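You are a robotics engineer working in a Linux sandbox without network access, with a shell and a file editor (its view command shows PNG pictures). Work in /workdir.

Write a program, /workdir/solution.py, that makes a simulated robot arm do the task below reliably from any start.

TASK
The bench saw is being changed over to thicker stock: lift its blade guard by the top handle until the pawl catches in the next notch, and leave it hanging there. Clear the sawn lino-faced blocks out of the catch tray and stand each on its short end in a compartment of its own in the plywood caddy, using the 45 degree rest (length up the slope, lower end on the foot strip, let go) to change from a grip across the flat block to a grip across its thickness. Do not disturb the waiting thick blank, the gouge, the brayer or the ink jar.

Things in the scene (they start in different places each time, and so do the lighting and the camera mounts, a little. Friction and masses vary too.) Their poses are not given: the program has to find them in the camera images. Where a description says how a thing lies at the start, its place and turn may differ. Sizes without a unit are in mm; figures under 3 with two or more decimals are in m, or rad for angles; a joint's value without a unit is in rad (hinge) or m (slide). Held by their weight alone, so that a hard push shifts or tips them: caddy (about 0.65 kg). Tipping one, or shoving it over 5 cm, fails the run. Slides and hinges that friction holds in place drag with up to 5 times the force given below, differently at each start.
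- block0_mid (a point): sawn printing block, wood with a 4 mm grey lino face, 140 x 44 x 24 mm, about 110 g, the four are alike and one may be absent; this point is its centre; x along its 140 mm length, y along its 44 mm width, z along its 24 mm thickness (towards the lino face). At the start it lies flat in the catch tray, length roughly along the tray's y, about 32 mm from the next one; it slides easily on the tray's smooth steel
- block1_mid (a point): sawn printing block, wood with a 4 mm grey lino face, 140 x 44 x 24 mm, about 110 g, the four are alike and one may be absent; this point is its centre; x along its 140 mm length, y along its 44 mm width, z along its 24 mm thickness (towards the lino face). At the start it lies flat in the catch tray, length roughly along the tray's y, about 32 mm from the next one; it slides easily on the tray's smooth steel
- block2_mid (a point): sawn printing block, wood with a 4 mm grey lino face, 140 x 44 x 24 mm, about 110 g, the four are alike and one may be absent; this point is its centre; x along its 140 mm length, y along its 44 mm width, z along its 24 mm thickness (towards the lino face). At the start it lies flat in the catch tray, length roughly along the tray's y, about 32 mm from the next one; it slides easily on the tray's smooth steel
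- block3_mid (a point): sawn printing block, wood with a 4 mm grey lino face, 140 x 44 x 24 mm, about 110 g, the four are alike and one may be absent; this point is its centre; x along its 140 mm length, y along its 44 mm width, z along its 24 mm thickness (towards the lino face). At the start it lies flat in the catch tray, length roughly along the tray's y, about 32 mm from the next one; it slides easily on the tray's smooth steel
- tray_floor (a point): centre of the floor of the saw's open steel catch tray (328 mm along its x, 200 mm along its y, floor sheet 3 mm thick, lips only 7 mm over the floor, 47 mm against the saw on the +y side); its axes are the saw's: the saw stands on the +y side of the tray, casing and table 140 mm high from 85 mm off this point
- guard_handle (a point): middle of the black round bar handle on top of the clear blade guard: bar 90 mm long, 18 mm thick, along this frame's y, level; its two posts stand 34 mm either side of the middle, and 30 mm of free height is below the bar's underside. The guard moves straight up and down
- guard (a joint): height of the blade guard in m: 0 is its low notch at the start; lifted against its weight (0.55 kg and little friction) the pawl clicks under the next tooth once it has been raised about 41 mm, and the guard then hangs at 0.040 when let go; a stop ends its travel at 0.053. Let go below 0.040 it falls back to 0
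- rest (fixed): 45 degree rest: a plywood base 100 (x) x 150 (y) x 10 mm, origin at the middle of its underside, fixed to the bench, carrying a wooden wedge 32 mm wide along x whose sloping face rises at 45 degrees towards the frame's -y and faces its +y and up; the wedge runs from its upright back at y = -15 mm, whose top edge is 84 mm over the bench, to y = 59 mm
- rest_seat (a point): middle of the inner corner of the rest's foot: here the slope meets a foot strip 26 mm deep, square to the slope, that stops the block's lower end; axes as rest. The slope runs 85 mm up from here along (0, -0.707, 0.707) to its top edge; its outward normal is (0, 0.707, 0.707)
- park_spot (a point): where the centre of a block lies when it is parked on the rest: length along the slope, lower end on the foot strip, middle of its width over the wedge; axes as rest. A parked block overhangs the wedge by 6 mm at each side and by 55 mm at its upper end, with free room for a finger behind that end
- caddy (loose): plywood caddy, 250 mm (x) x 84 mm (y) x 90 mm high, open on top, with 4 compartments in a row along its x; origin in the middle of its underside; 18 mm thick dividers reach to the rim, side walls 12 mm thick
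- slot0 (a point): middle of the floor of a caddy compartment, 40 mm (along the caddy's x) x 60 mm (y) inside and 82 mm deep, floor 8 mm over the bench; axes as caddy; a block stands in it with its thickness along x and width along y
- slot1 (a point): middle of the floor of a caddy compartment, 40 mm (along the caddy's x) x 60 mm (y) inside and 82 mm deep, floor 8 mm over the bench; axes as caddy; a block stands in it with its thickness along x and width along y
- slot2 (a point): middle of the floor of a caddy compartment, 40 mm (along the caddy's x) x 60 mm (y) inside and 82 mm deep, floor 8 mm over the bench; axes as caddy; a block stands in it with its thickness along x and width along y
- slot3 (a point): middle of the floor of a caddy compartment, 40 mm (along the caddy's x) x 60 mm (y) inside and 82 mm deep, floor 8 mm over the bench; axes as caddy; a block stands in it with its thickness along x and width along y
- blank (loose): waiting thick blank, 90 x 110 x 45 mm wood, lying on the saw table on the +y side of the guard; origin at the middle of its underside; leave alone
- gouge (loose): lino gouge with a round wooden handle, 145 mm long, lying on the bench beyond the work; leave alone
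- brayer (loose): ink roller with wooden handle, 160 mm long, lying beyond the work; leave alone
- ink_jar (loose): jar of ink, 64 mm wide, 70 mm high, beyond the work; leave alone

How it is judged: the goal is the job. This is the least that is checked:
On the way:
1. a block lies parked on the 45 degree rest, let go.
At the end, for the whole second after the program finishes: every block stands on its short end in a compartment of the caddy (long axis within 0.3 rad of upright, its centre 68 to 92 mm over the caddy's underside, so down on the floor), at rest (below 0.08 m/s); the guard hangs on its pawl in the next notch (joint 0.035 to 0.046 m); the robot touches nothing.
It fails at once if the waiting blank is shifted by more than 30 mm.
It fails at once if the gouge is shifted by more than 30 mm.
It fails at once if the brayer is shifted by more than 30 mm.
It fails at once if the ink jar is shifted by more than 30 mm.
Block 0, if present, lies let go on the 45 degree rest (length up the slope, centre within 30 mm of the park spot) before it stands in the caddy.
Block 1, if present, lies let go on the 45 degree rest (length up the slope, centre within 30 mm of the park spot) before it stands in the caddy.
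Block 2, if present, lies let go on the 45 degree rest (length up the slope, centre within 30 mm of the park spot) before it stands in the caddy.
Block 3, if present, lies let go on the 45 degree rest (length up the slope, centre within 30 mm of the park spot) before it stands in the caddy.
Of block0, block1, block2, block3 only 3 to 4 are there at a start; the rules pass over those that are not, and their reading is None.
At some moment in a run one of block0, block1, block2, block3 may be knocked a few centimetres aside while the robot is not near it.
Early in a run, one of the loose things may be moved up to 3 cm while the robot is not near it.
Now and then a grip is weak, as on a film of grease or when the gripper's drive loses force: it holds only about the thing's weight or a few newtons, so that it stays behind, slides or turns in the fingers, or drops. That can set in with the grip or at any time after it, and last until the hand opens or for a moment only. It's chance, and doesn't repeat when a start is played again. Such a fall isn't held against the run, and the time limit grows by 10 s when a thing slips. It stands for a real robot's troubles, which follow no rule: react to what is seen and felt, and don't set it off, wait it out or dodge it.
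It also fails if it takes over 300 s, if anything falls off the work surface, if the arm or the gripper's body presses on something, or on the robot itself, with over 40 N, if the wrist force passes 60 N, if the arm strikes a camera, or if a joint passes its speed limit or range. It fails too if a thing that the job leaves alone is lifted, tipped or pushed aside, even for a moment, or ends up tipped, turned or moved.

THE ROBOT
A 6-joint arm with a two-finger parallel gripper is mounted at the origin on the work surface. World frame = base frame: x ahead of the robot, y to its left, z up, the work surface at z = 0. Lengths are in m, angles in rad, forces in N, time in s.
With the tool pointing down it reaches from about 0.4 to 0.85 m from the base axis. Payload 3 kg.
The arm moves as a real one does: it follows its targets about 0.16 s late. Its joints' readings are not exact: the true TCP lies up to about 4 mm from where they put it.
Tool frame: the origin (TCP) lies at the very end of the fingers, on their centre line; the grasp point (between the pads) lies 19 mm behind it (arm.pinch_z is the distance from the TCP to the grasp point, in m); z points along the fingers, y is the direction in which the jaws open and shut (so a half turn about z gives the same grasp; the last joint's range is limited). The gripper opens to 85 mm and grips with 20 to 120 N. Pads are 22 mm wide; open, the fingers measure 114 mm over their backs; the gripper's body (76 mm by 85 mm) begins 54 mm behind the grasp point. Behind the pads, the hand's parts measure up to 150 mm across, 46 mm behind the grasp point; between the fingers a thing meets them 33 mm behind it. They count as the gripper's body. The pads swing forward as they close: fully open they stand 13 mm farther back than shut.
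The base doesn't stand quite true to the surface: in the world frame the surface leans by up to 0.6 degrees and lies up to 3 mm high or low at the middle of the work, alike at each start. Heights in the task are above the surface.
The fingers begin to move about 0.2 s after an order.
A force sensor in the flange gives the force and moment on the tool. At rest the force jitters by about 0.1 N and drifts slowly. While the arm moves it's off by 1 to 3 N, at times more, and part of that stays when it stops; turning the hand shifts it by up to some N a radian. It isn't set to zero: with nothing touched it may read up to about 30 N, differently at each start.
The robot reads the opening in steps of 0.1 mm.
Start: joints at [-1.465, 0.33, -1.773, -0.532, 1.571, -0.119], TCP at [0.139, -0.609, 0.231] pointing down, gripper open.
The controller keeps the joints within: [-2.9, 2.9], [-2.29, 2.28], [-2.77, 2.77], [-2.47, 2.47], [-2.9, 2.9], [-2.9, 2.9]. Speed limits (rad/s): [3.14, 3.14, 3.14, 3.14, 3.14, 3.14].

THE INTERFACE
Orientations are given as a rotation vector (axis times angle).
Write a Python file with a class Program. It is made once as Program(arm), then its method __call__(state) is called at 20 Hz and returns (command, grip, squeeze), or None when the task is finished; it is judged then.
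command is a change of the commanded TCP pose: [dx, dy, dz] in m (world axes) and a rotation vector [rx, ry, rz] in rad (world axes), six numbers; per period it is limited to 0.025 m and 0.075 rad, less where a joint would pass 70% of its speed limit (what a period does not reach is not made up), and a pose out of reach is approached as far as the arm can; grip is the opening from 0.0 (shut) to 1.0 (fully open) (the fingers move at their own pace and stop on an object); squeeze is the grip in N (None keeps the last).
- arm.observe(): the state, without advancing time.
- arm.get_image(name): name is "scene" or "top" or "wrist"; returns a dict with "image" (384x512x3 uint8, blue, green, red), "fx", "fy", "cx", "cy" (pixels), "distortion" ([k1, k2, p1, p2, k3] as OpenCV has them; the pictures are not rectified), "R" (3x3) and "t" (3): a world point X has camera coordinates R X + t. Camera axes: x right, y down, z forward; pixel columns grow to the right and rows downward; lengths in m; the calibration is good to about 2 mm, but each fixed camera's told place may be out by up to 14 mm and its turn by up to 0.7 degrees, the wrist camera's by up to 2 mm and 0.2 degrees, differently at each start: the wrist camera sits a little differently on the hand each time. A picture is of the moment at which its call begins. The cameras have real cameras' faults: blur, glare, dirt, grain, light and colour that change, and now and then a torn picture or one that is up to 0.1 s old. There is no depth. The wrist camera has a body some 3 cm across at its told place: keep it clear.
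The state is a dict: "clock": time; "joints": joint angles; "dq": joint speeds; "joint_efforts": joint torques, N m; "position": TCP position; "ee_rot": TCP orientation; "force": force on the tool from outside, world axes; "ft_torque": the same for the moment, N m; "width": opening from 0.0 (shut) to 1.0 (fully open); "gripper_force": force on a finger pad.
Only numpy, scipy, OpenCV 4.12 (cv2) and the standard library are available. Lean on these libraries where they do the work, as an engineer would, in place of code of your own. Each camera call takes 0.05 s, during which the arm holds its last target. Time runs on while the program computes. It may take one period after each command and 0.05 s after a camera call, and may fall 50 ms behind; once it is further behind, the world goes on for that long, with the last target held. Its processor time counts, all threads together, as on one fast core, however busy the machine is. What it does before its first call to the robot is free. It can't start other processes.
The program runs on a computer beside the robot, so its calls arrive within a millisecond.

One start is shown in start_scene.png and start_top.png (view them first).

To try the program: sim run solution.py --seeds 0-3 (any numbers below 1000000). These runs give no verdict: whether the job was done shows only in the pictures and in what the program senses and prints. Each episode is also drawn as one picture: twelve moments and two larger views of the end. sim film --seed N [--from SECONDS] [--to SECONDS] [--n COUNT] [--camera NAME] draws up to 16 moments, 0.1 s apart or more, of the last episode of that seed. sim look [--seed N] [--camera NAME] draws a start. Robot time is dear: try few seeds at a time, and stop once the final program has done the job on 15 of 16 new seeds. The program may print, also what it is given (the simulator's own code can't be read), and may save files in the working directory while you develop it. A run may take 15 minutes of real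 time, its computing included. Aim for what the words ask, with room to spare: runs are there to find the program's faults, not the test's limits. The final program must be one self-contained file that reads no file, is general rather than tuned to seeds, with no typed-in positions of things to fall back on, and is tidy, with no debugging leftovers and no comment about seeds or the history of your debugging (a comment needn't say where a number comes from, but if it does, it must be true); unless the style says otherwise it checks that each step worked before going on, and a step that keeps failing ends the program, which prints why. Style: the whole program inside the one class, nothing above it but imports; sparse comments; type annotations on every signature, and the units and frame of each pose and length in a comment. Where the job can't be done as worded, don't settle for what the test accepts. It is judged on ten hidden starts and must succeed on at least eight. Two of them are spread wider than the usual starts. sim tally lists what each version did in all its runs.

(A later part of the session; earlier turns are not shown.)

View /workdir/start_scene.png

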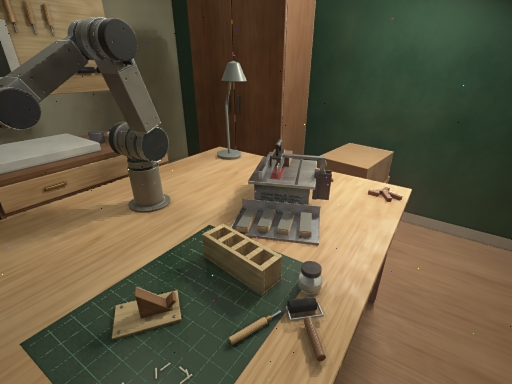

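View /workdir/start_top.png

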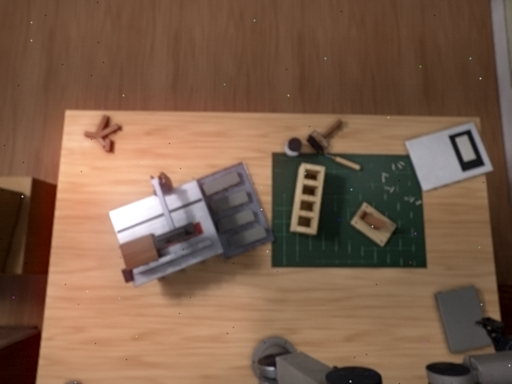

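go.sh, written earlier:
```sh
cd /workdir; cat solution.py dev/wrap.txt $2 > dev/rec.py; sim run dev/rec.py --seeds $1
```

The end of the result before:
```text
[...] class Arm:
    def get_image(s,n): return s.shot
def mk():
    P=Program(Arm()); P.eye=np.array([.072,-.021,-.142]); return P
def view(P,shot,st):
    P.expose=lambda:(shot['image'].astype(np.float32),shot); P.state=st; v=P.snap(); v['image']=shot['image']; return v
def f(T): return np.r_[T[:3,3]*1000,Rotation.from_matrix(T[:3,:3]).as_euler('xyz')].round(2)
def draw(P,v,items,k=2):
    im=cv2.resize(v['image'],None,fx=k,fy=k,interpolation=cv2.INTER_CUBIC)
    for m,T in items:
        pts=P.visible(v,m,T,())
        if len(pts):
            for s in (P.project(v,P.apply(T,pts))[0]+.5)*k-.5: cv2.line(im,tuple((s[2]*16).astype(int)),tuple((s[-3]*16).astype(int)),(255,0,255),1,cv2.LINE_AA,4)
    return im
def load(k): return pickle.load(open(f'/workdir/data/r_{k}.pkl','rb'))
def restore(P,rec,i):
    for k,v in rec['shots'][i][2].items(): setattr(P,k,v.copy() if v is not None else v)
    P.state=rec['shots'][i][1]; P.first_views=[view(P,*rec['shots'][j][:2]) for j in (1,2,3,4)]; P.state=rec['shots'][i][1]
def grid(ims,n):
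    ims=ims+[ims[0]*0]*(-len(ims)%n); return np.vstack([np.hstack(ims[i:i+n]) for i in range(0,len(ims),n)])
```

```bash
cd /workdir; sed -n 288,680p solution.py
```

```bash
cd /workdir; sed -n 680,1070p solution.py; cat dev/wrap.txt
```

```bash
cd /workdir; bash dev/go.sh 304 dev/cv.txt; ls -t data | head -3
```

```text
        else:
            raise self.Setback("the block does not go into its compartment")
        yield from self.release(self.held_width + 0.015)
        yield from self.settle()
        yield from self.slide(self.lifted(self.target, 0.085), 0.1, 10)
        yield from self.settle()
        self.see_slot([self.snap()], slot)
        if slot not in self.stowed:
            yield from self.slide(self.lifted(self.target, 0.03), 0.1, 10)
            yield from self.check_caddy()
        if slot not in self.stowed:
            raise self.Setback("the block is not seen standing in its compartment")
        self.report(f"block stands in compartment {slot}, let go {1000 * gap:+.1f} mm from the expected height")

    def insert(self, slot: int) -> Generator:
        """Lowers the held block into a compartment until it meets something; returns the way (m) left."""
        rise = 0.107  # m: brings the block's lower end 25 mm over the rim
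        above, views = self.lifted(self.plan_place(self.held, self.standings(slot))[1], rise), []
        for aside in (0.11, 0.075):  # m: two backgrounds, so that their edges are not taken for the block's
            views.append((yield from self.look(self.pose((*-aside * above[:2, 0], 0)) @ above)))
        self.see_held(views)
        self.see_caddy(views)
        tool = self.plan_place(self.held, self.standings(slot))[1]
        yield from self.descend(tool, [(rise, 0.11)], "the caddy")
        for height, speed in ((0.094, 0.06), (0.074, self.CREEP), (0.04, 0.06), (0.006, self.CREEP)):  # m, m/s
            if not (yield from self.slide(self.lifted(tool, height), speed)):
                return self.state["position"][2] - tool[2, 3]
        return (yield from self.touch_down(tool))

    def make_room(self) -> Generator:
        """Shifts one of the hemmed-in blocks to where the fingers fit round it."""
        options = [option for block in self.loose for option in self.plan_shifts(block)]
        if not options:
            self.loose, self.clutter = [], []  # to be looked at afresh
            raise self.Setback("no block has room for the fingers, and none can be shifted")
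        _, block, tool, shift = max(options, key=itemgetter(0))
        self.report(f"shifting a hemmed-in block by {1000 * np.linalg.norm(shift):.0f} mm")
        if self.in_tray(block):
            yield from self.drag(tool, np.linalg.norm(shift))
            yield from self.check_tray()
        else:
            moved = yield from self.push(tool, shift)
            self.forget(block)
            yield from self.inspect(self.pose(moved) @ block)

    def drag(self, tool: np.ndarray, length: float) -> Generator:
        """Slides a block by `length` m: one fingertip presses on its top at `tool` (m, world) as the jaws open."""
        start = 0.026  # m: from this opening on, the fingertips draw back as they open
        self.opening, self.squeeze = start, self.LIGHT
        yield from self.travel(self.lifted(tool, 0.07))
        yield from self.descend(tool, [(0.012, 0.1)], "the block")
        yield from self.settle()
        for _ in range(220):
            press = self.state["force"][2] - self.tare[2]
            self.opening += 0.001 * (press > 1.5)
            if self.opening > start + 2 * length + 0.002 or press > 30 or self.target[2, 3] < tool[2, 3] - 0.016:
                break
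            yield from self.tick(self.lifted(self.target, -0.00025 * (press < 5)))
        yield from self.slide(self.lifted(self.target, 0.1), 0.12, np.inf)

    def push(self, tool: np.ndarray, shift: np.ndarray) -> Generator:
        """Pushes a block by `shift` with the shut fingers, from `tool` on; returns the way made (all m, world)."""
        self.opening = 0.0
        yield from self.travel(self.lifted(tool, 0.1))
        yield from self.descend(tool, [(0.045, 0.1), (0, self.CREEP)], "the side of the block")
        yield from self.settle()
        yield from self.slide(self.pose(shift * (1 + 0.014 / np.linalg.norm(shift))) @ tool, 0.035, 5.5)
        moved = self.target[:3, 3] - tool[:3, 3]
        yield from self.slide(self.lifted(self.target, 0.1), 0.1, 15)
        return moved

    def recover(self) -> Generator:
        """Empties the hand, onto the rest if a block is still in it."""
        if self.held is not None:
            try:
                yield from self.slide(self.lifted(self.target, 0.05), 0.08, 30)
                yield from self.park()
            except self.Setback as why:
                self.report(str(why))
        yield from self.withdraw()

    def withdraw(self) -> Generator:
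        """Lets go of what is held, as low down as it will go, and backs away."""
        held, self.held = self.held, None
        yield from self.settle()
        if held is not None:
            yield from self.slide(self.lifted(self.target, -self.bottom(self.target @ held) - 0.005), self.CREEP)
        yield from self.release(max(self.opening, min(self.width() + 0.012, self.STROKE)))
        yield from self.settle()
        yield from self.slide(self.target @ self.pose((0, 0, -0.045)), 0.08, 15)
        rise = self.HEADROOM + 0.04 - self.target[2, 3]
        yield from self.slide(self.lifted(self.target, max(rise, 0.01)), 0.1, 15)

    # ---------------------------------------------------------------- looking for things

    def calibrate(self) -> None:
        """Finds the wrist camera's sideways mounting error from its picture of the open fingers."""
        view, tool = self.snap(), self.tool()
        view["free"][:] = 1
        self.eye = self.apply(np.linalg.inv(tool), view["eye"])
        seen, score = self.fit(self.fingers, tool, [view], (0.002, 0.003, 0.002, 1e-5, 1e-5, 1e-5), 5)
        if score > self.SEEN:
            self.eye_error = np.clip((np.linalg.inv(seen) @ tool)[1, 3], -0.003, 0.003)

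    def survey(self) -> Generator:
        """Views of the whole work area."""
        views, bearings = [], (-0.65, -0.2, 0.22, 0.62)  # rad about the base
        for bearing in bearings[::-1 if self.target[1, 3] > 0 else 1]:
            tcp = (0.54 * np.cos(bearing), 0.54 * np.sin(bearing), 0.37)  # m, world
            views.append((yield from self.look(self.pose(tcp, (0, 0, bearing)) @ self.down)))
        return views

    def look(self, tool: np.ndarray, opening: float = STROKE) -> Generator:
        """A view from the pose `tool` (m, world), the jaws `opening` m apart if they are empty."""
        if self.held is None:
            self.opening = opening
        yield from self.travel(tool)
        yield from self.settle()
        return self.snap()

    def look_from(self, frame: np.ndarray, eye: ArrayLike, yaws: Sequence[float], tilt: float = 0.0) -> Generator:
        """A view down from `eye` (m, in `frame`), the hand at the first yaw that is free, leaning back by `tilt`."""
        for rise, yaw in itertools.product((0, 0.05, 0.1, 0.15), yaws):
            camera = self.pose(self.apply(frame, eye) + (0, 0, rise), (0, 0, self.yaw(frame) + yaw))
            tool = camera @ self.pose(turn=(0, tilt, 0)) @ self.down @ self.pose(-self.eye)
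            if self.room(tool, self.STROKE, self.obstacles()) > 0.018:
                return (yield from self.look(tool))
        raise self.Setback("there is no place to look from")

    def find(self, model: dict, views: list, centre: ArrayLike, half: ArrayLike, yaws: np.ndarray,
             others: Sequence = (), likely: Sequence = ()) -> np.ndarray:
        """Pose of a thing on the bench within `half` of `centre`, the poses `likely` being favoured (m, world)."""
        shapes = [(model["outline"], self.pose(turn=(0, 0, yaw))) for yaw in yaws]
        starts = self.search(shapes, views, centre, half, 0.004, 40)
        starts = [*likely, *[s for s in starts if self.likeness(model, s, views, others) > 0.5][:6]]
        if not starts:
            raise self.Setback(f"the {model['name']} is not seen")
        fits = [self.fit(model, s, views, self.UPRIGHT, 5, others) for s in starts]
        merits = np.array([score + 0.4 * self.likeness(model, pose, views, others) for pose, score in fits])
        merits[:len(likely)] += 0.15
        pose = fits[merits.argmax()][0]
        starts = [pose @ self.pose((x, 0, 0), (0, 0, yaw)) for x in (0, -0.004, 0.004) for yaw in (0, -0.025, 0.025)]
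        pose, score = self.best_fit(model, starts, views, self.UPRIGHT, 5, others)
        if score < self.FAINT:
            raise self.Setback(f"the {model['name']} is not seen (score {score:.2f})")
        return pose

    def see_guard(self, view: dict) -> tuple[np.ndarray, bool]:
        """Pose (m, world) of the handle, and whether it hangs in the upper notch."""
        starts = [self.lifted(self.saw @ self.pose(self.HANDLE), z) for z in (0, self.NOTCH)]
        handle, score = self.best_fit(self.guard_model, starts, [view], (0.01, 0.01, 0.001, 0.002, 0.002, 0.01), 9)
        if score < self.FAINT:
            raise self.Setback(f"the guard is not seen (score {score:.2f})")
        return handle, handle[2, 3] > starts[0][2, 3] + self.NOTCH / 2

    def check_tray(self) -> Generator:
        views = []
        # m, saw frame, and rad: from the front, where the blocks show their wooden ends
        for eye, tilt in (((-0.08, -0.13, 0.32), 0.2), ((0.08, -0.21, 0.28), 0.5)):
            views.append((yield from self.look_from(self.saw, eye, (-np.pi / 2,), tilt)))
        blocks, doubtful = self.see_tray(views)
        strays = [b for b in self.loose if not self.in_tray(b) and not self.overlaps(b, self.bodies(blocks))]
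        self.loose = blocks + strays
        self.total = min(4, max(self.total, len(blocks) - doubtful + len(self.stowed)))

    def see_tray(self, views: list) -> tuple[list, int]:
        """Poses (m, world) of the blocks in the tray, and how many of them are doubtful."""
        local, starts = [self.reframed(view, self.saw) for view in views], []
        for shapes in self.tray_shapes:
            found = [self.saw @ s for s in self.search(shapes, local, (0, 0, 0), (0.15, 0.09), 0.002, 150)]
            starts += [s for s in found if self.in_tray(s)][:16]
        fits = [self.fit(self.block, s, views, self.resting(s), 4) for s in starts]
        blocks, doubtful = [], 0
        for block, score in sorted(fits, key=itemgetter(1), reverse=True):
            if score < self.FAINT or self.overlaps(block, self.bodies(blocks), 0.022):
                continue
            # Gaps and shadows have edges too, so wood counts as well, and an odd pose needs more of both.
            along, flat = abs(block[:3, 0] @ self.saw[:3, 1]) > 0.85, abs(block[2, 2]) > 0.9
            merit = score + min(self.woodiness(block, views, (0,) if along else (0, 1, 2)), 0.2)
            if merit > (0.5 if along and flat else 0.69):
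                blocks.append(block)
                doubtful += merit < 0.62
        return blocks, doubtful

    def check_rest(self) -> Generator:
        views = []
        for eye in ((-0.05, -0.03, 0.36), (0.07, -0.03, 0.36)):  # m, rest frame
            views.append((yield from self.look_from(self.rest, eye, (0, np.pi / 2))))
        shifts = (0, -0.008, 0.008)  # m, block frame
        starts = [spot @ self.pose((0, y, z)) for spot in self.parkings()[:2] for y in shifts for z in shifts]
        block, score = self.best_fit(self.block, starts, views, (0.005, 0.01, 0.01, 0.03, 0.05, 0.1), 6,
                                     self.placed(self.rest_model, self.rest))
        self.loose = [b for b in self.loose if not self.is_parked(b)]
        if score > self.SURE - 0.03 and self.is_parked(block):
            self.loose.append(block)

    def view_caddy(self) -> Generator:
        """Finds the caddy from above and returns the views."""
        views = []
        for eye in ((0.04, -0.09, 0.38), (-0.04, -0.05, 0.38)):  # m, caddy frame
            views.append((yield from self.look_from(self.caddy, eye, (-np.pi / 2, np.pi / 2))))
        self.see_caddy(views)
        return views

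    def check_caddy(self) -> Generator:
        views = yield from self.view_caddy()
        for slot in range(4):
            self.see_slot(views, slot)

    def see_caddy(self, views: list) -> None:
        """Finds the caddy again: while it is empty it may have been moved, later on hardly."""
        others = self.bodies(self.stowed.values())
        if self.held is not None:
            others += self.bodies(view["tool"] @ self.held for view in views)
        old, yaws = self.caddy, self.yaw(self.caddy) + np.arange(-0.3, 0.31, 0.04)
        within, likely = (0.04, [old]) if others else (0.1, [])  # m
        self.caddy = self.find(self.caddy_model, views, old[:3, 3], (within, within), yaws, others, likely)
        self.stowed = {i: self.caddy @ np.linalg.inv(old) @ b for i, b in self.stowed.items()}

    def see_slot(self, views: list, slot: int) -> None:
        """Notes whether a block stands in the compartment."""
        self.stowed.pop(slot, None)
        others = self.placed(self.caddy_model, self.caddy) + self.bodies(self.stowed.values())
        shifts = (0, -0.009, 0.009)  # m, block frame
        starts = [self.standings(slot)[0] @ self.pose((0, y, z)) for y in shifts for z in shifts]
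        block, score = self.best_fit(self.block, starts, views, (0.002, 0.005, 0.005, 0.1, 0.06, 0.06), 5, others)
        if 2 * score - self.rim_through(block, views) > self.SURE:
            self.stowed[slot] = block

    def see_block(self, block: np.ndarray, view: dict) -> np.ndarray:
        """The pose (m, world) of the loose `block`, measured again from close by."""
        self.forget(block)
        others = (self.bodies(self.loose) + self.placed(self.rest_model, self.rest)
                  + self.placed(self.caddy_model, self.caddy))
        if self.is_parked(block):
            spread, shifts = (0.004, 0.01, 0.007, 0.02, 0.04, 0.1), (0, -0.007, 0.007, -0.013, 0.013)  # m, block frame
            starts = [block @ self.pose((0, y, z), (0, 0, yaw))
                      for y in shifts for z in shifts[:3] for yaw in (0, -0.07, 0.07)]
        else:
            ray = (view["eye"] - block[:3, 3]) / (view["eye"] - block[:3, 3])[2]
            spread, rises = self.resting(block), (0,) if self.in_tray(block) else (0, -0.004, 0.004, -0.008)  # m, world
            starts = [self.pose(rise * ray) @ block @ self.pose((x, 0, 0))
                      for rise in rises for x in (0, -0.007, 0.007)]
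        seen, score = self.best_fit(self.block, starts, [view], spread, 6, others)
        if score < self.FAINT:
            raise self.Setback(f"the block is not where it was (score {score:.2f})")
        self.loose.append(self.lifted(seen, max(-0.001 - self.bottom(seen), 0)))
        return self.loose[-1]

    def see_held(self, views: list) -> None:
        """Measures how the block has slid or turned between the pads. Poses here are in m, tool frame."""
        views = [self.reframed(view, view["tool"]) for view in views]
        for view in views:
            view["free"] = cv2.rectangle(view["free"].copy(), (225, 3), (345, 300), 1, -1)  # between the fingers
        if abs(self.held[2, 0]) > 0.7:  # held by its end
            slides, turns = [(0, 0, z) for z in (0, 0.009, 0.018)], (0.05, 0.1, 0.16, 0.24, 0.34, 0.45, 0.6)
        else:
            slides, turns = [(0.005 * i, 0, 0.003) for i in range(-9, 7)], (0.17, 0.37, 0.6)
        if abs(self.held[1, 1]) > 0.7:  # held across its width
            spread = (0.006, 0.002, 0.004, 0.003, 0.04, 0.003)
        else:
            spread = (0.004, 0.004, 0.002, 0.003, 0.003, 0.03)
        pads, fits = self.pose((0, 0, -0.012)), []
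        for slide, turn in itertools.product(slides, (0, *turns, *np.negative(turns))):
            start = pads @ self.pose(turn=(0, turn, 0)) @ np.linalg.inv(pads) @ self.pose(slide) @ self.held
            block, score = self.fit(self.block, start, views, spread, 8)
            fits.append((score - min(0.25 * abs(turn), 0.05) - min(2 * np.linalg.norm(slide), 0.03), block))
        score, block = max(fits, key=itemgetter(0))
        if score > self.FAINT:
            self.held = block

    def find_stray(self) -> Generator:
        """Looks for a block that has come to lie where the first survey showed none."""
        views = yield from self.survey()
        starts = [s for shapes, count in ((self.fallen, 40), (self.on_end, 20))
                  for s in self.search(shapes, views, *self.WORK, 0.004, count, self.first_views)]
        known, fresh = self.obstacles(), []
        for start in starts:
            if np.hypot(*start[:2, 3]) < 0.82:
                block, score = self.fit(self.block, start, views, self.FREE, 4, known)
                if not self.overlaps(block, known):
                    before = self.fit(self.block, block, self.first_views, self.FIXED, 2, known)[1]
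                    fresh.append((score - 0.5 * before, block))
        for _, block in sorted(fresh, key=itemgetter(0), reverse=True)[:2]:
            if (yield from self.inspect(block)):
                return

    def inspect(self, guess: np.ndarray) -> Generator:
        """Looks for a block near the pose `guess` (m, world) from close by; True if there is one."""
        frame = self.pose((*guess[:2, 3], 0), (0, 0, np.arctan2(guess[1, 3], guess[0, 3])))
        views, known, side = [], self.obstacles(), next(self.sides)
        for eye in ((0.09, -0.08 * side, 0.38), (-0.01, 0.05 * side, 0.38)):  # m, in `frame`
            views.append((yield from self.look_from(frame, eye, (0,))))
        starts = [guess @ self.pose((x, 0, 0), (roll, 0, 0))
                  for x in (0, -0.012, 0.012) for roll in np.arange(0, np.pi, np.pi / 8)]
        starts += self.search(self.fallen, views, frame[:3, 3], (0.05, 0.05), 0.004, 8)
        fits = [self.fit(self.block, s, views, self.FREE, 6, known) for s in starts]
        fits = [(block, score) for block, score in fits
                if self.can_lie(block, known) and self.likeness(self.block, block, views, known) > 0.85]
        block, score = max(fits, key=itemgetter(1), default=(guess, 0))
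        if score < self.SURE + 0.06:
            return False
        # Tilt and height are seen poorly, so a pose square on the bench is preferred if it fits about as well.
        axis = np.argmax(np.abs(block[2, :3]))
        square = self.pose(turn=np.cross(block[:3, axis] * np.sign(block[2, axis]), (0, 0, 1))) @ block
        square[:3, 3] = (*block[:2, 3], self.HALF[axis] + 0.003 * self.in_tray(block))
        square, square_score = self.fit(self.block, square, views, self.resting(square), 5, known)
        if square_score > score - 0.06:
            block = square
        elif self.bottom(block) < 0.007:
            block = self.lifted(block, -self.bottom(block))
        self.loose.append(block)
        self.clutter = self.see_clutter(views, block[:3, 3])
        self.report(f"found a stray block at {block[:3, 3].round(3)}")
        return True

    def see_clutter(self, views: list, centre: np.ndarray) -> list:
        """Solids round the unknown things that lie on the green mat near `centre`; all in m, world."""
        cell, n, level = 0.002, 161, 0.008  # m, cells along a side, m over the bench
        corner = self.pose((*centre[:2] - cell * (n // 2), level))
        points = self.apply(corner, cell * np.mgrid[:1, :n, :n].reshape(3, -1).T[:, ::-1])
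        known, colour, tint = self.obstacles(), np.zeros((n, n, 3)), np.full((n, n), np.inf)
        for view in views:  # each cell takes the greenest colour that a view shows there
            pixels = self.project(view, points.reshape(n, n, 3))[0]
            shown = (self.sample(view["free"], pixels) > 0) & ~self.hidden(view["eye"], points, known).reshape(n, n)
            here = self.sample(view["colour"], pixels)
            greener = shown & (here @ (0, 1, -1) < tint)
            colour[greener], tint[greener] = here[greener], here[greener] @ (0, 1, -1)
        mat = cv2.morphologyEx((tint < self.MAT).astype(np.uint8), cv2.MORPH_OPEN, np.ones((3, 3)))
        if not mat.any():
            return []
        other = cv2.fillConvexPoly(np.zeros_like(mat), cv2.convexHull(cv2.findNonZero(mat)), 1) & ~mat
        other &= np.isfinite(tint) & (self.distance(points, known).reshape(n, n) > 0.005)
        count, labels = cv2.connectedComponents(cv2.morphologyEx(other, cv2.MORPH_OPEN, np.ones((5, 5))))
        solids = []
        for label in range(1, count):
            blob = (labels == label).astype(np.uint8)
            around = cv2.dilate(blob, np.ones((7, 7))) & mat
            if not around.any():
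                continue
            inside = cv2.dilate(around, np.ones((9, 9))) & blob
            # Haze and shadow fade into the mat; things stand out from it.
            if np.linalg.norm(np.median(colour[inside > 0], 0) - np.median(colour[around > 0], 0)) > 0.2:
                (x, y), size, angle = cv2.minAreaRect(cv2.findNonZero(blob))
                half = cell * (np.array([*size, min(*size, 35)]) / 2 + 1)  # taken to be as high as it is wide
                box = self.pose((cell * x, cell * y, half[2] - level), (0, 0, np.radians(angle)))
                solids.append((corner @ box, half))
        return solids

    # ---------------------------------------------------------------- blocks (poses in m, world)

    def forget(self, block: np.ndarray) -> None:
        self.loose = [b for b in self.loose if b is not block]

    def is_parked(self, block: np.ndarray) -> bool:
        spot = self.parkings()[0]
        return np.linalg.norm(block[:3, 3] - spot[:3, 3]) < 0.022 and abs(block[:3, 0] @ spot[:3, 0]) > 0.97

    def in_tray(self, block: np.ndarray) -> bool:
        corners = self.apply(np.linalg.inv(self.saw) @ block, self.corners)  # m, saw frame
        inside, level = (np.abs(corners) < (0.169, 0.106, 0.055)).all(), np.abs(block[2, :3]).max() > 0.993
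        return bool(inside and level and corners[:, 2].min() < 0.012)

    def overlaps(self, block: np.ndarray, solids: list, width: float = 0.0) -> bool:
        """Whether a solid comes within 4 mm of a strip `width` m wide along the block's middle."""
        strip = [(x, y, 0) for x in np.linspace(-0.06, 0.06, 7) for y in (-width / 2, 0, width / 2)]
        return bool(solids) and self.distance(self.apply(block, strip), solids).min() < 0.004

    def can_lie(self, block: np.ndarray, solids: list) -> bool:
        """Whether the block is clear of the solids and yet rests on the bench or on one of them."""
        propped = self.distance(self.apply(block, self.block["points"][:, 3]), solids).min() < 0.01
        return not self.overlaps(block, solids) and (propped or self.bottom(block) < 0.015)

    def bottom(self, block: np.ndarray) -> float:
        """Height (m, world) of the block's lowest corner."""
        return self.apply(block, self.corners)[:, 2].min()

    def misses(self, block: np.ndarray) -> int:
        return sum(np.linalg.norm(block[:3, 3] - point) < 0.015 for point in self.missed)

    def bodies(self, blocks: Iterable) -> list:
        return [(block, self.HALF) for block in blocks]

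    @staticmethod
    def resting(block: np.ndarray) -> np.ndarray:
        """Spread (m, rad; block frame) of a block that can slide and turn on a level surface."""
        up = np.arange(3) == np.argmax(np.abs(block[2, :3]))
        return np.r_[np.where(up, 0.0012, 0.01), np.where(up, 0.1, 0.005)]

    def parkings(self) -> list:
        """Poses of a block on the rest, the first on its face and the second on its side."""
        slope = self.rest @ self.seat
        return [slope @ self.pose((0.07, 0, 0.022 if quarter % 2 else 0.012), (0, 0, end))
```

```text
        return [slope @ self.pose((0.07, 0, 0.022 if quarter % 2 else 0.012), (0, 0, end))
                @ self.pose(turn=(quarter * np.pi / 2, 0, 0)) for end in (0, np.pi) for quarter in range(4)]

    def standings(self, slot: int) -> list:
        """Poses of a block standing in a compartment."""
        middle = self.caddy @ self.pose((self.SLOTS[slot], 0, 0.078))
        return [middle @ self.pose(turn=(0, 0, a)) @ self.pose(turn=(0, b, 0))
                for a in (0, np.pi) for b in (-np.pi / 2, np.pi / 2)]

    # ---------------------------------------------------------------- planning (poses in m, world)

    def plan_place(self, held: np.ndarray, spots: list, without: np.ndarray | None = None) -> tuple:
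        """(cost, tool pose, block pose) of the best way to put down a block at `held` (m, tool frame)."""
        size = 2 * np.abs(held[1, :3]) @ self.HALF
        solids, options = self.obstacles(without), []
        for spot in spots:
            tool = spot @ np.linalg.inv(held)
            if tool[2, 2] < -0.35 and self.solve(self.lifted(tool, 0.11)) is not None:
                room = self.room(tool, size + 0.01, solids)
                if room > -0.012:
                    options.append((0.1 * self.swing(tool) + tool[2, 2] + 60 * max(0.002 - room, 0), tool, spot))
        if not options:
            raise self.Setback("the block cannot be put down the way it is held")
        return min(options, key=itemgetter(0))

    def plan_grasp(self, block: np.ndarray, spots: list, by_end: bool = False) -> tuple | None:
        """(cost, tool pose, opening, size gripped, depth), lengths in m, of the best grasp, or None."""
        solids, best = self.obstacles(block) + ([] if by_end else self.clutter), None
        for effort, grip, size, depth, end in self.grips:
            tool = block @ grip
            if best and effort - 2 > best[0]:
                break
            if tool[2, 2] > -0.55 or by_end and not end:
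                continue
            if self.room(tool @ self.pose((0, 0, -0.09)), size + 0.018, solids) < 0.008:
                continue
            path = (tool, tool @ self.pose((0, 0, -0.04)))
            room, opening = max((min(play, *(self.room(t, size + 2 * play, solids) for t in path)), size + 2 * play)
                                for play in ((0.013,) if end else (0.009, 0.0055)))
            if room < (0.005 if self.misses(block) > 1 else 0.003):
                continue
            try:
                cost = self.plan_place(np.linalg.inv(grip), spots, block)[0]
            except self.Setback:
                continue
            cost += effort + 150 * max(0.0055 - room, 0) + tool[2, 2] + 0.1 * self.swing(tool)
            if not best or cost < best[0]:
                best = (cost, tool, opening, size, depth)
        return best

    def plan_shifts(self, block: np.ndarray) -> Generator:
        """(merit, block, tool pose, shift) of each way to drag the block in the tray or push it on the bench."""
        others, in_tray = self.obstacles(block) + self.clutter, self.in_tray(block)
        top = self.apply(block, self.corners)[:, 2].max()
        quarters, leans, lengths = (((0, 2), (0,), (0.01, 0.016, 0.022)) if in_tray
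                                    else (range(4), (0, -0.35, 0.35), (0.03, 0.06, 0.09, 0.12, 0.16)))
        for quarter, flip, lean in itertools.product(quarters, (0, np.pi), leans):
            # Frame on the bench under the block, with y the way it is to go; `tip` is in this frame.
            way = self.pose((*block[:2, 3], 0), (0, 0, self.yaw(block) + quarter * np.pi / 2))
            if in_tray:
                tip = self.pose((0, -0.016, top), (-0.1, 0, 0))
            else:
                tip = self.pose((0, -0.028 - self.HALF[1 - quarter % 2], 0.012), (0, lean, 0))
            tool = way @ tip @ self.down @ self.pose(turn=(0, 0, flip))
            for length in (0, *lengths):
                shift = self.pose(length * way[:3, 1])
                moved = shift @ block
                if (self.room(self.lifted(shift @ tool, 0.003), 0.03 * in_tray, others) < 0.002
                        or length and self.distance(self.apply(moved, self.corners * (1, 0.8, 0.2)), others).min() < 0
                        or np.hypot(*moved[:2, 3]) > max(np.hypot(*block[:2, 3]) + 0.025, 0.6)):
                    break
                if length:
                    grips = [self.pose((*moved[:2, 3], top - 0.013), (0, 0, self.yaw(block) + a)) @ self.down
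                             for a in (0, np.pi)]
                    room = max(self.room(grip, 0.062, others) for grip in grips)
                    yield min(room, 0.01) - 0.01 * length - 1e-4 * self.swing(tool), block, tool, shift[:3, 3]

    def swing(self, tool: np.ndarray) -> float:
        """Sum of the joints' turns (rad) from here to the pose `tool`."""
        return np.abs(self.solve(tool, 0) - self.state["joints"]).sum()

    def obstacles(self, without: np.ndarray | None = None) -> list:
        """Solids of all that has been found, but for the block `without`."""
        if not self.first_views:
            return []
        blocks = self.bodies(b for b in [*self.loose, *self.stowed.values()] if b is not without)
        return (blocks + self.placed(self.rest_model, self.rest) + self.placed(self.caddy_model, self.caddy)
                + [(self.saw @ box, half) for box, half in self.saw_solids])

    def room(self, tool: np.ndarray, opening: float, solids: list, held: np.ndarray | None = None,
             floor: float = 0.0) -> float:
        """Least gap (m) from arm, hand and a block at `held` (m, tool frame) to `solids` and the height `floor`."""
        joints = self.solve(tool)
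        if joints is None:
            return -1.0
        gap, tip = opening / 2, -0.013 * (opening / self.STROKE) ** 3
        # Spheres (x, y, z, radius) in m, tool frame
        side = [(x, gap + y, tip - z, 0.004)
                for x in (-0.007, 0.007) for y in (0.004, 0.0105) for z in (0.004, 0.02, 0.034)]
        side += [(0, 0.026 + 0.78 * gap, -0.06, 0.017), (0, 0.048, -0.09, 0.022)]
        hand = np.r_[side, np.array(side) * (1, -1, 1, 1),
                     [(0, 0, -0.115, 0.048), (0, 0, -0.17, 0.05), (*self.eye, 0.027)]]
        if held is not None:
            hand = np.r_[hand, np.pad(self.apply(held, self.block["points"][:, 3]), ((0, 0), (0, 1)))]
        arm = self.chain(joints)[1]
        centres, radii = np.r_[self.apply(tool, hand[:, :3]), arm], np.r_[hand[:, 3], np.full(len(arm), 0.062)]
        gaps = centres[:, 2] - floor
        if solids:
            gaps = np.minimum(gaps, self.distance(centres, solids))
        return float((gaps - radii).min())

    # ---------------------------------------------------------------- moving (poses in m, world)

    def tool(self) -> np.ndarray:
        return self.pose(self.state["position"], self.state["ee_rot"])

    def width(self) -> float:
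        """Opening of the jaws in m."""
        return self.state["width"] * self.STROKE

    def tick(self, target: np.ndarray) -> Generator:
        turn, shift = self.difference(target, self.target)
        self.target = target
        yield np.r_[shift, turn], self.opening / self.STROKE, self.squeeze
        if self.held is not None and self.width() < self.held_width - 0.008:
            self.held, self.slips = None, self.slips + 1
            raise self.Setback("the block slipped out of the fingers")

    def pause(self, ticks: int) -> Generator:
        for _ in range(ticks):
            yield from self.tick(self.target)

    def settle(self, within: float = np.inf) -> Generator:
        """Waits for the arm to stand still, `within` m of its target, and zeroes the force there."""
        still = 0
        for _ in range(26):
            yield from self.pause(1)
            still = still + 1 if np.abs(self.state["dq"]).max() < 0.015 else 0
            if still >= 3 and np.linalg.norm(self.state["position"] - self.target[:3, 3]) < within:
                break
        self.tare = self.state["force"].copy()

    def travel(self, goal: np.ndarray, speed: float = 0.45) -> Generator:
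        """Moves the tool to `goal`, at up to `speed` m/s, on the lowest joint-space arch that clears everything."""
        first, last = self.solve(self.target, 0), self.solve(goal)
        if first is None or last is None:
            raise self.Setback(f"{goal[:3, 3].round(2)} is out of reach")
        if np.abs(first - last).max() < 1e-4:
            return
        solids, opening = self.obstacles(), max(self.opening, self.width())
        ends = [(t[:3, 3], self.room(t, opening, solids, self.held, self.HEADROOM) - 0.003)
                for t in (self.target, goal)]
        s, arches = np.linspace(0, 1, 25)[:, None], []
        for height in min(goal[2, 3], self.target[2, 3]) + np.arange(0, 0.45, 0.04):
            b, c = (self.solve(self.lifted(t, max(height - t[2, 3], 0)), 0) for t in (self.target, goal))
            if b is None or c is None:
                break
            path = (1 - s) ** 3 * first + 3 * s * (1 - s) ** 2 * b + 3 * s * s * (1 - s) * c + s ** 3 * last
            tools = [self.chain(q)[0] for q in path]
            # The gap asked for is 22 mm, or less near an end of the path that has less.
            spare = min(self.room(t, opening, solids, self.held, self.HEADROOM)
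                        - min(0.022, *(room + 0.4 * max(np.linalg.norm(t[:3, 3] - p) - 0.05, 0) for p, room in ends))
                        for t in tools[2:-2])
            arches.append((spare, path, tools))
            if spare >= 0:
                break
        spare, path, tools = max(arches, key=itemgetter(0), default=(-np.inf, None, None))
        if spare < -0.018:
            raise self.Setback("there is no clear way for the arm")
        turns, shifts = np.linalg.norm([self.difference(a, b) for a, b in zip(tools[1:], tools)], axis=2).T
        spans = np.max([shifts / speed, turns / 1.3, np.abs(np.diff(path, axis=0)).max(1) / 1.8], axis=0)
        times = np.r_[0, np.cumsum(spans + 1e-6)]  # s at top speed
        ticks = int(max(1.5 * times[-1], np.sqrt(3.5 * shifts.sum()), 0.2) / self.PERIOD) + 1
        for u in np.arange(1, ticks + 1) / ticks:
            at = times[-1] * u * u * (3 - 2 * u)
            yield from self.tick(self.chain([np.interp(at, times, q) for q in path.T])[0])

    def slide(self, goal: np.ndarray, speed: float, limit: float = 7.0) -> Generator:
        """Moves the tool straight to `goal` at `speed` m/s; False if a force over `limit` N stops it."""
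        start = self.target
        turn, shift = self.difference(goal, start)
        ticks = int(max(np.linalg.norm(shift) / speed, np.linalg.norm(turn) / 0.6) / self.PERIOD) + 1
        for u in np.arange(1, ticks + 1) / ticks:
            target = self.pose(turn=u * turn) @ start
            target[:3, 3] = start[:3, 3] + u * shift
            if self.solve(target, 0) is None:
                return False
            yield from self.tick(target)
            if np.linalg.norm(self.state["force"] - self.tare) > limit:
                # The arm lags its target, so the target is pulled well back for a moment.
                here, back = self.tool(), -shift / (np.linalg.norm(shift) + 1e-9)
                for distance in (0.004, 0.002, 0.001):
                    yield from self.tick(self.pose(distance * back) @ here)
                return False
        return True

    def descend(self, tool: np.ndarray, stages: list, what: str) -> Generator:
        """Goes towards `tool` through `stages` of (height over it in m, speed in m/s), touching nothing."""
        yield from self.settle(0.0015)
        for height, speed in stages:
            if not (yield from self.slide(self.lifted(tool, height), speed)):
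                raise self.Setback(f"unexpected contact at {what}")

    def touch_down(self, tool: np.ndarray) -> Generator:
        """Lowers the held block until it is felt to land; returns the height (m) over `tool` there."""
        yield from self.slide(self.lifted(tool, -0.011), 0.015, 3.5)
        return self.state["position"][2] - tool[2, 3]

    def hoist(self, height: float, speed: float) -> Generator:
        """Moves up or down at `speed` m/s until the TCP is measured at `height` (m, world).

        Under load, joint friction keeps the arm up to 1 cm short of its target.
        """
        for _ in range(int((abs(height - self.state["position"][2]) + 0.025) / abs(speed) / self.PERIOD)):
            push = self.state["force"] - self.tare
            blocked = push[2] * np.sign(speed) < -22 or np.linalg.norm(push) > 54
            if blocked or (height - self.state["position"][2]) * speed <= 0:
                return
            yield from self.tick(self.lifted(self.target, speed * self.PERIOD))

    def clamp(self, size: float) -> Generator:
        """Shuts the jaws gently on a block that is `size` m across."""
        self.squeeze = self.LIGHT
        yield from self.pause(3)
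        while self.opening > size - 0.006:
            self.opening -= 0.003
            yield from self.pause(1)
        self.opening = 0.0
        yield from self.pause(7)
        if abs(self.width() - size) > 0.005:
            raise self.Setback(f"the jaws did not stop at the block's {1000 * size:.0f} mm")

    def release(self, opening: float) -> Generator:
        """Opens the jaws to `opening` m."""
        self.held, self.opening = None, opening
        for _ in range(25):
            yield from self.pause(1)
            if self.width() > opening - 0.002:
                break
        yield from self.pause(2)

    def chain(self, q: ArrayLike) -> tuple[np.ndarray, np.ndarray]:
        """Tool pose, and points along the arm's wrist and forearm, for the joint angles `q`."""
        height, upper, fore, link, offset, hand = self.LINKS
        pitches = np.cumsum([q[1], -q[2], q[3]])
        a, b, u = np.c_[np.sin(pitches), np.zeros(3), np.cos(pitches)]
        elbow = (0, 0, height) + upper * a
        knuckle = elbow + fore * b
        wrist = knuckle + link * u + (0, offset, 0)
        n = np.array([u[2], 0, -u[0]])
        z = np.sin(q[4]) * n - (0, np.cos(q[4]), 0)
        v = -np.cos(q[4]) * n - (0, np.sin(q[4]), 0)
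        tool = np.eye(4)
        x, y = np.cos(q[5]) * u + np.sin(q[5]) * v, np.cos(q[5]) * v - np.sin(q[5]) * u
        tool[:3] = np.array([x, y, z, wrist + hand * z]).T
        base = self.pose(turn=(0, 0, q[0]))
        arm = [wrist - k * link * u for k in (0, 0.33, 0.67, 1)] + [knuckle - k * fore * b for k in (0, 0.3, 0.6)]
        return base @ tool, self.apply(base, arm)

    def solve(self, tool: np.ndarray, spare: float = 0.1) -> np.ndarray | None:
        """Elbow-up joint angles for a tool pose, or None; `spare` (rad) keeps off limits and singularities."""
        height, upper, fore, link, offset, hand = self.LINKS
        wrist = tool[:3, 3] - hand * tool[:3, 2]
        q1 = np.arctan2(wrist[1], wrist[0]) - np.arcsin(min(offset / np.hypot(*wrist[:2]), 1))
        back = self.pose(turn=(0, 0, -q1))[:3, :3]
        wrist, (x, y, z) = back @ wrist, (back @ tool[:3, :3]).T
        pitch = np.arctan2(-z[2], z[0])
        u = np.array([np.sin(pitch), 0, np.cos(pitch)])
        out, _, up = wrist - link * u - (0, 0, height)
        bend = (out * out + up * up - upper ** 2 - fore ** 2) / (2 * upper * fore)
        if abs(bend) > np.cos(0.2 + 2 * spare) or abs(z[1]) > np.cos(0.2 + spare):
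            return None
        q3 = -np.arccos(bend)
        q2 = np.arctan2(out, up) + np.arctan2(fore * np.sin(q3), upper + fore * np.cos(q3))
        q = np.array([q1, q2, q3, pitch - q2 + q3, np.arccos(-z[1]), np.arctan2(-y @ u, x @ u)])
        return q if (np.abs(q) < self.JOINT_RANGE - 0.02 - 0.3 * spare).all() else None

    # ---------------------------------------------------------------- pictures (points in m, frame of the view)

    def expose(self) -> tuple[np.ndarray, dict]:
        """Trimmed mean of wrist pictures, the more of them the grainier they are, and the last picture."""
        shot = self.arm.get_image("wrist")
        low = high = total = shot["image"].astype(np.float32)
        fine = cv2.sepFilter2D(total, -1, *[np.array([1, -2, 1]) / np.sqrt(6)] * 2)
        grain = 1.5 * np.median(np.abs(fine[::4, ::4]))  # grey levels
        count = int(np.clip(np.square(grain / 2) + 2, 3, 14))
        for _ in range(count - 1):
            shot = self.arm.get_image("wrist")
            low, high, total = np.minimum(low, shot["image"]), np.maximum(high, shot["image"]), total + shot["image"]
        return (total - low - high) / (count - 2), shot

    def snap(self) -> dict:
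        """A view, in the world frame: a wrist picture with its camera and the pixels that the hand leaves free."""
        image, shot = self.expose()
        light = cv2.GaussianBlur(image, (0, 0), 0.8) + 15
        lens = np.array([[shot["fx"], 0, shot["cx"]], [0, shot["fy"], shot["cy"]], [0, 0, 1]])
        turn = np.array(shot["R"])
        shift = shot["t"] - self.eye_error * turn @ self.tool()[:3, 1]
        free = np.zeros(light.shape[:2], np.uint8)
        free[3:-3, 3:-3] = 1
        a, b = 282 - 68 * self.state["width"], 290 + 62 * self.state["width"]  # pixel columns of the fingertips
        hand = [(40, 384), (a - 105, 270), (a - 22, 222), (a + 12, 218), (a + 12, 275), (b - 8, 275), (b - 8, 218),
                (b + 22, 222), (b + 125, 265), (560, 330), (560, 384)]
        cv2.fillPoly(free, [np.array(hand, np.int32)], 0)
        return {"light": light, "colour": cv2.transform(np.log(light), self.MIX), "free": free,
                "P": lens @ np.c_[turn, shift], "eye": -turn.T @ shift, "tool": self.tool()}

    def reframed(self, view: dict, frame: np.ndarray) -> dict:
        """The same view for points given in `frame` (m, world)."""
        return {**view, "P": view["P"] @ frame, "eye": self.apply(np.linalg.inv(frame), view["eye"])}

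    @staticmethod
    def project(view: dict, points: np.ndarray) -> tuple[np.ndarray, np.ndarray]:
        """Pixels and depths (m) of points."""
        rays = points @ view["P"][:, :3].T + view["P"][:, 3]
        depth = np.maximum(rays[..., 2:], 0.02)
        return rays[..., :2] / depth, depth

    @staticmethod
    def sample(image: np.ndarray, pixels: np.ndarray) -> np.ndarray:
        values = cv2.remap(image, pixels.reshape(len(pixels), -1, 2).astype(np.float32), None, cv2.INTER_LINEAR)
        return values.reshape(pixels.shape[:-1] + image.shape[2:])

    def visible(self, view: dict, model: dict, pose: np.ndarray, others: Sequence) -> np.ndarray:
        """The pieces of the model's edges (m, its own frame) that the view shows."""
        points = self.apply(pose, model["points"])
        pixels = self.project(view, points)[0]
        free = self.sample(view["free"], pixels).min(1) > 0
        long = np.linalg.norm(pixels[:, -1] - pixels[:, 0], axis=1) > 1.5
        hidden = self.hidden(view["eye"], points[:, 3], [*self.placed(model, pose), *others])
        return model["points"][free & long & ~hidden]

    @staticmethod
    def hidden(eye: np.ndarray, points: np.ndarray, solids: list) -> np.ndarray:
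        """Which points lie behind a solid as seen from the point `eye`."""
        if not solids:
            return np.zeros(len(points), bool)
        boxes, halves = (np.array(part) for part in zip(*solids))
        start, rays = (eye - boxes[:, None, :3, 3]) @ boxes[:, :3, :3], (points - eye) @ boxes[:, :3, :3] + 1e-12
        a, b = ((side * (halves[:, None] - 0.0004) - start) / rays for side in (-1, 1))
        return (np.minimum(a, b).max(2) < np.maximum(a, b).min(2).clip(max=1)).any(0)

    def match(self, view: dict, points: np.ndarray, reach: float) -> tuple[np.ndarray, np.ndarray, np.ndarray]:
        """Per edge piece: pixels across it to the picture's edge, that edge's worth, and pixels per m."""
        pixels, depth = self.project(view, points)
        along = pixels[:, -1] - pixels[:, 0]
        normal = along[:, ::-1] * (1, -1) / np.linalg.norm(along, axis=1, keepdims=True)
        steps = np.arange(-reach - 1, reach + 1.1, 0.5)
        cut = self.sample(view["light"], pixels[:, :, None] + steps[:, None] * normal[:, None, None]).mean(1)
        cut = (cut / cut.mean(1, keepdims=True)) @ self.MIX.T
        edge, steps = np.linalg.norm(cut[:, 2:] - cut[:, :-2], axis=2), steps[2:-2]
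        a, b, c = edge[:, :-2], edge[:, 1:-1], edge[:, 2:]
        offset = np.clip(steps + 0.25 * (c - a) / np.maximum(2 * b - a - c, 1e-6), -reach, reach)
        worth = ((b >= a) & (b > c)) * b / (b + 0.04) * np.exp(-np.square(steps / (0.8 * reach)))
        best, lens = (np.arange(len(edge)), worth.argmax(1)), view["P"][:, :3]
        slope = (normal @ lens[:2] - (normal * pixels[:, 3]).sum(1)[:, None] * lens[2]) / depth[:, 3]
        return offset[best], worth[best], slope

    def fit(self, model: dict, start: np.ndarray, views: list, spread: ArrayLike, reach: float,
            others: Sequence = ()) -> tuple[np.ndarray, float]:
        """Pose near `start` that lays the model's edges on the pictures' (within `reach` pixels), and its score."""
        pose, moved, prior = start, np.zeros(6), np.diag(1 / np.square(spread))
        for pixels in (reach, reach, min(reach, 4), min(reach, 3), 2, 2):
            rows = []
            for view in views:
                points = self.visible(view, model, pose, others)
                if len(points):
                    offset, worth, slope = self.match(view, self.apply(pose, points), pixels)
                    slope = slope @ pose[:3, :3]
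                    rows.append(np.c_[slope, np.cross(points[:, 3], slope), offset, worth])
            if not rows:
                return pose, 0.0
            rows = np.concatenate(rows)
            slopes, offset, worth, step = rows[:, :6], rows[:, 6], rows[:, 7], np.zeros(6)
            for _ in range(3):
                weighted = slopes.T * worth / (1 + np.square((offset - slopes @ step) / (0.35 * pixels)))
                step = np.linalg.solve(weighted @ slopes + prior, weighted @ offset - prior @ moved)
            pose, moved = pose @ self.pose(step[:3], step[3:]), moved + step
        return pose, float(worth.sum() / (len(worth) + 3))

    def best_fit(self, model: dict, starts: list, views: list, spread: ArrayLike, reach: float,
                 others: Sequence = ()) -> tuple[np.ndarray, float]:
        return max((self.fit(model, start, views, spread, reach, others) for start in starts), key=itemgetter(1))

    def likeness(self, model: dict, pose: np.ndarray, views: list, others: Sequence) -> float:
        """Share of the model's top that has its material's colour, plus how well its holes show as dark."""
        points, rows = self.apply(pose, model["top"]), []
        for view in views:
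            pixels = self.project(view, points)[0]
            shown = (self.sample(view["free"], pixels) > 0) & ~self.hidden(view["eye"], points, others)
            if shown.sum() > 3:


import pickle, traceback
Base = Program
class Program(Base):
    def __init__(s, arm):
        s.rec = dict(log=[], shots=[], fits=[], calls=[]); s.real = arm
        Base.__init__(s, s)
    def get_image(s, n):
        s.shot = s.real.get_image(n); return s.shot
    def expose(s):
        im, shot = Base.expose(s); s.shot = dict(shot, image=im.round().astype(np.uint8)); return im, shot
    def snap(s):
        v = Base.snap(s); v['id'] = len(s.rec['shots'])
        s.rec['shots'].append((s.shot, dict(s.state), dict(saw=s.saw, rest=s.rest, caddy=s.caddy, held=s.held, loose=list(s.loose), stowed=dict(s.stowed), target=s.target, eye_error=s.eye_error)))
        return v
    def fit(s, model, start, views, *a):
        T, sc = Base.fit(s, model, start, views, *a)
        import sys
        f = sys._getframe(1)
        while f.f_code.co_name.startswith(("<","best_fit")): f = f.f_back
        s.rec['fits'].append((f.f_code.co_name, model['name'], [v['id'] for v in views], start, T, sc, len(s.rec['shots'])))
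        return T, sc
    def __call__(s, st):
        s.rec['log'].append(dict(st, target=s.target, opening=s.opening, tare=s.tare))
        try: r = Base.__call__(s, st)
        except Exception:
            print(traceback.format_exc()); r = None
        if r is None or st['clock'] > 296 and not s.rec.get('late') and s.rec.setdefault('late', 1):
            key = '%08x' % int(abs(s.rec['log'][0]['force'][0]) * 1e6); print('rec', key)
            pickle.dump(s.rec, open(f'/workdir/data/r_{key}.pkl', 'wb'))
        return r
```

```text
seed 304: ran (17.9 s, 1.4 s of it while the program computed)
  peaks (forces smoothed over 0.04 s; joint_speed as a share of its limit): {'wrist_N': 1.33, 'joint_speed': 0.34}
  printed:
    3
      15.8 s  done: guard raised, 0 blocks in the caddy
    rec 0044bc3b
seed 304 drawn, picture: /workdir/pics/film_126_304.png
1 run
r_0044bc3b.pkl
r_0051346c.pkl
r_0081a903.pkl
```

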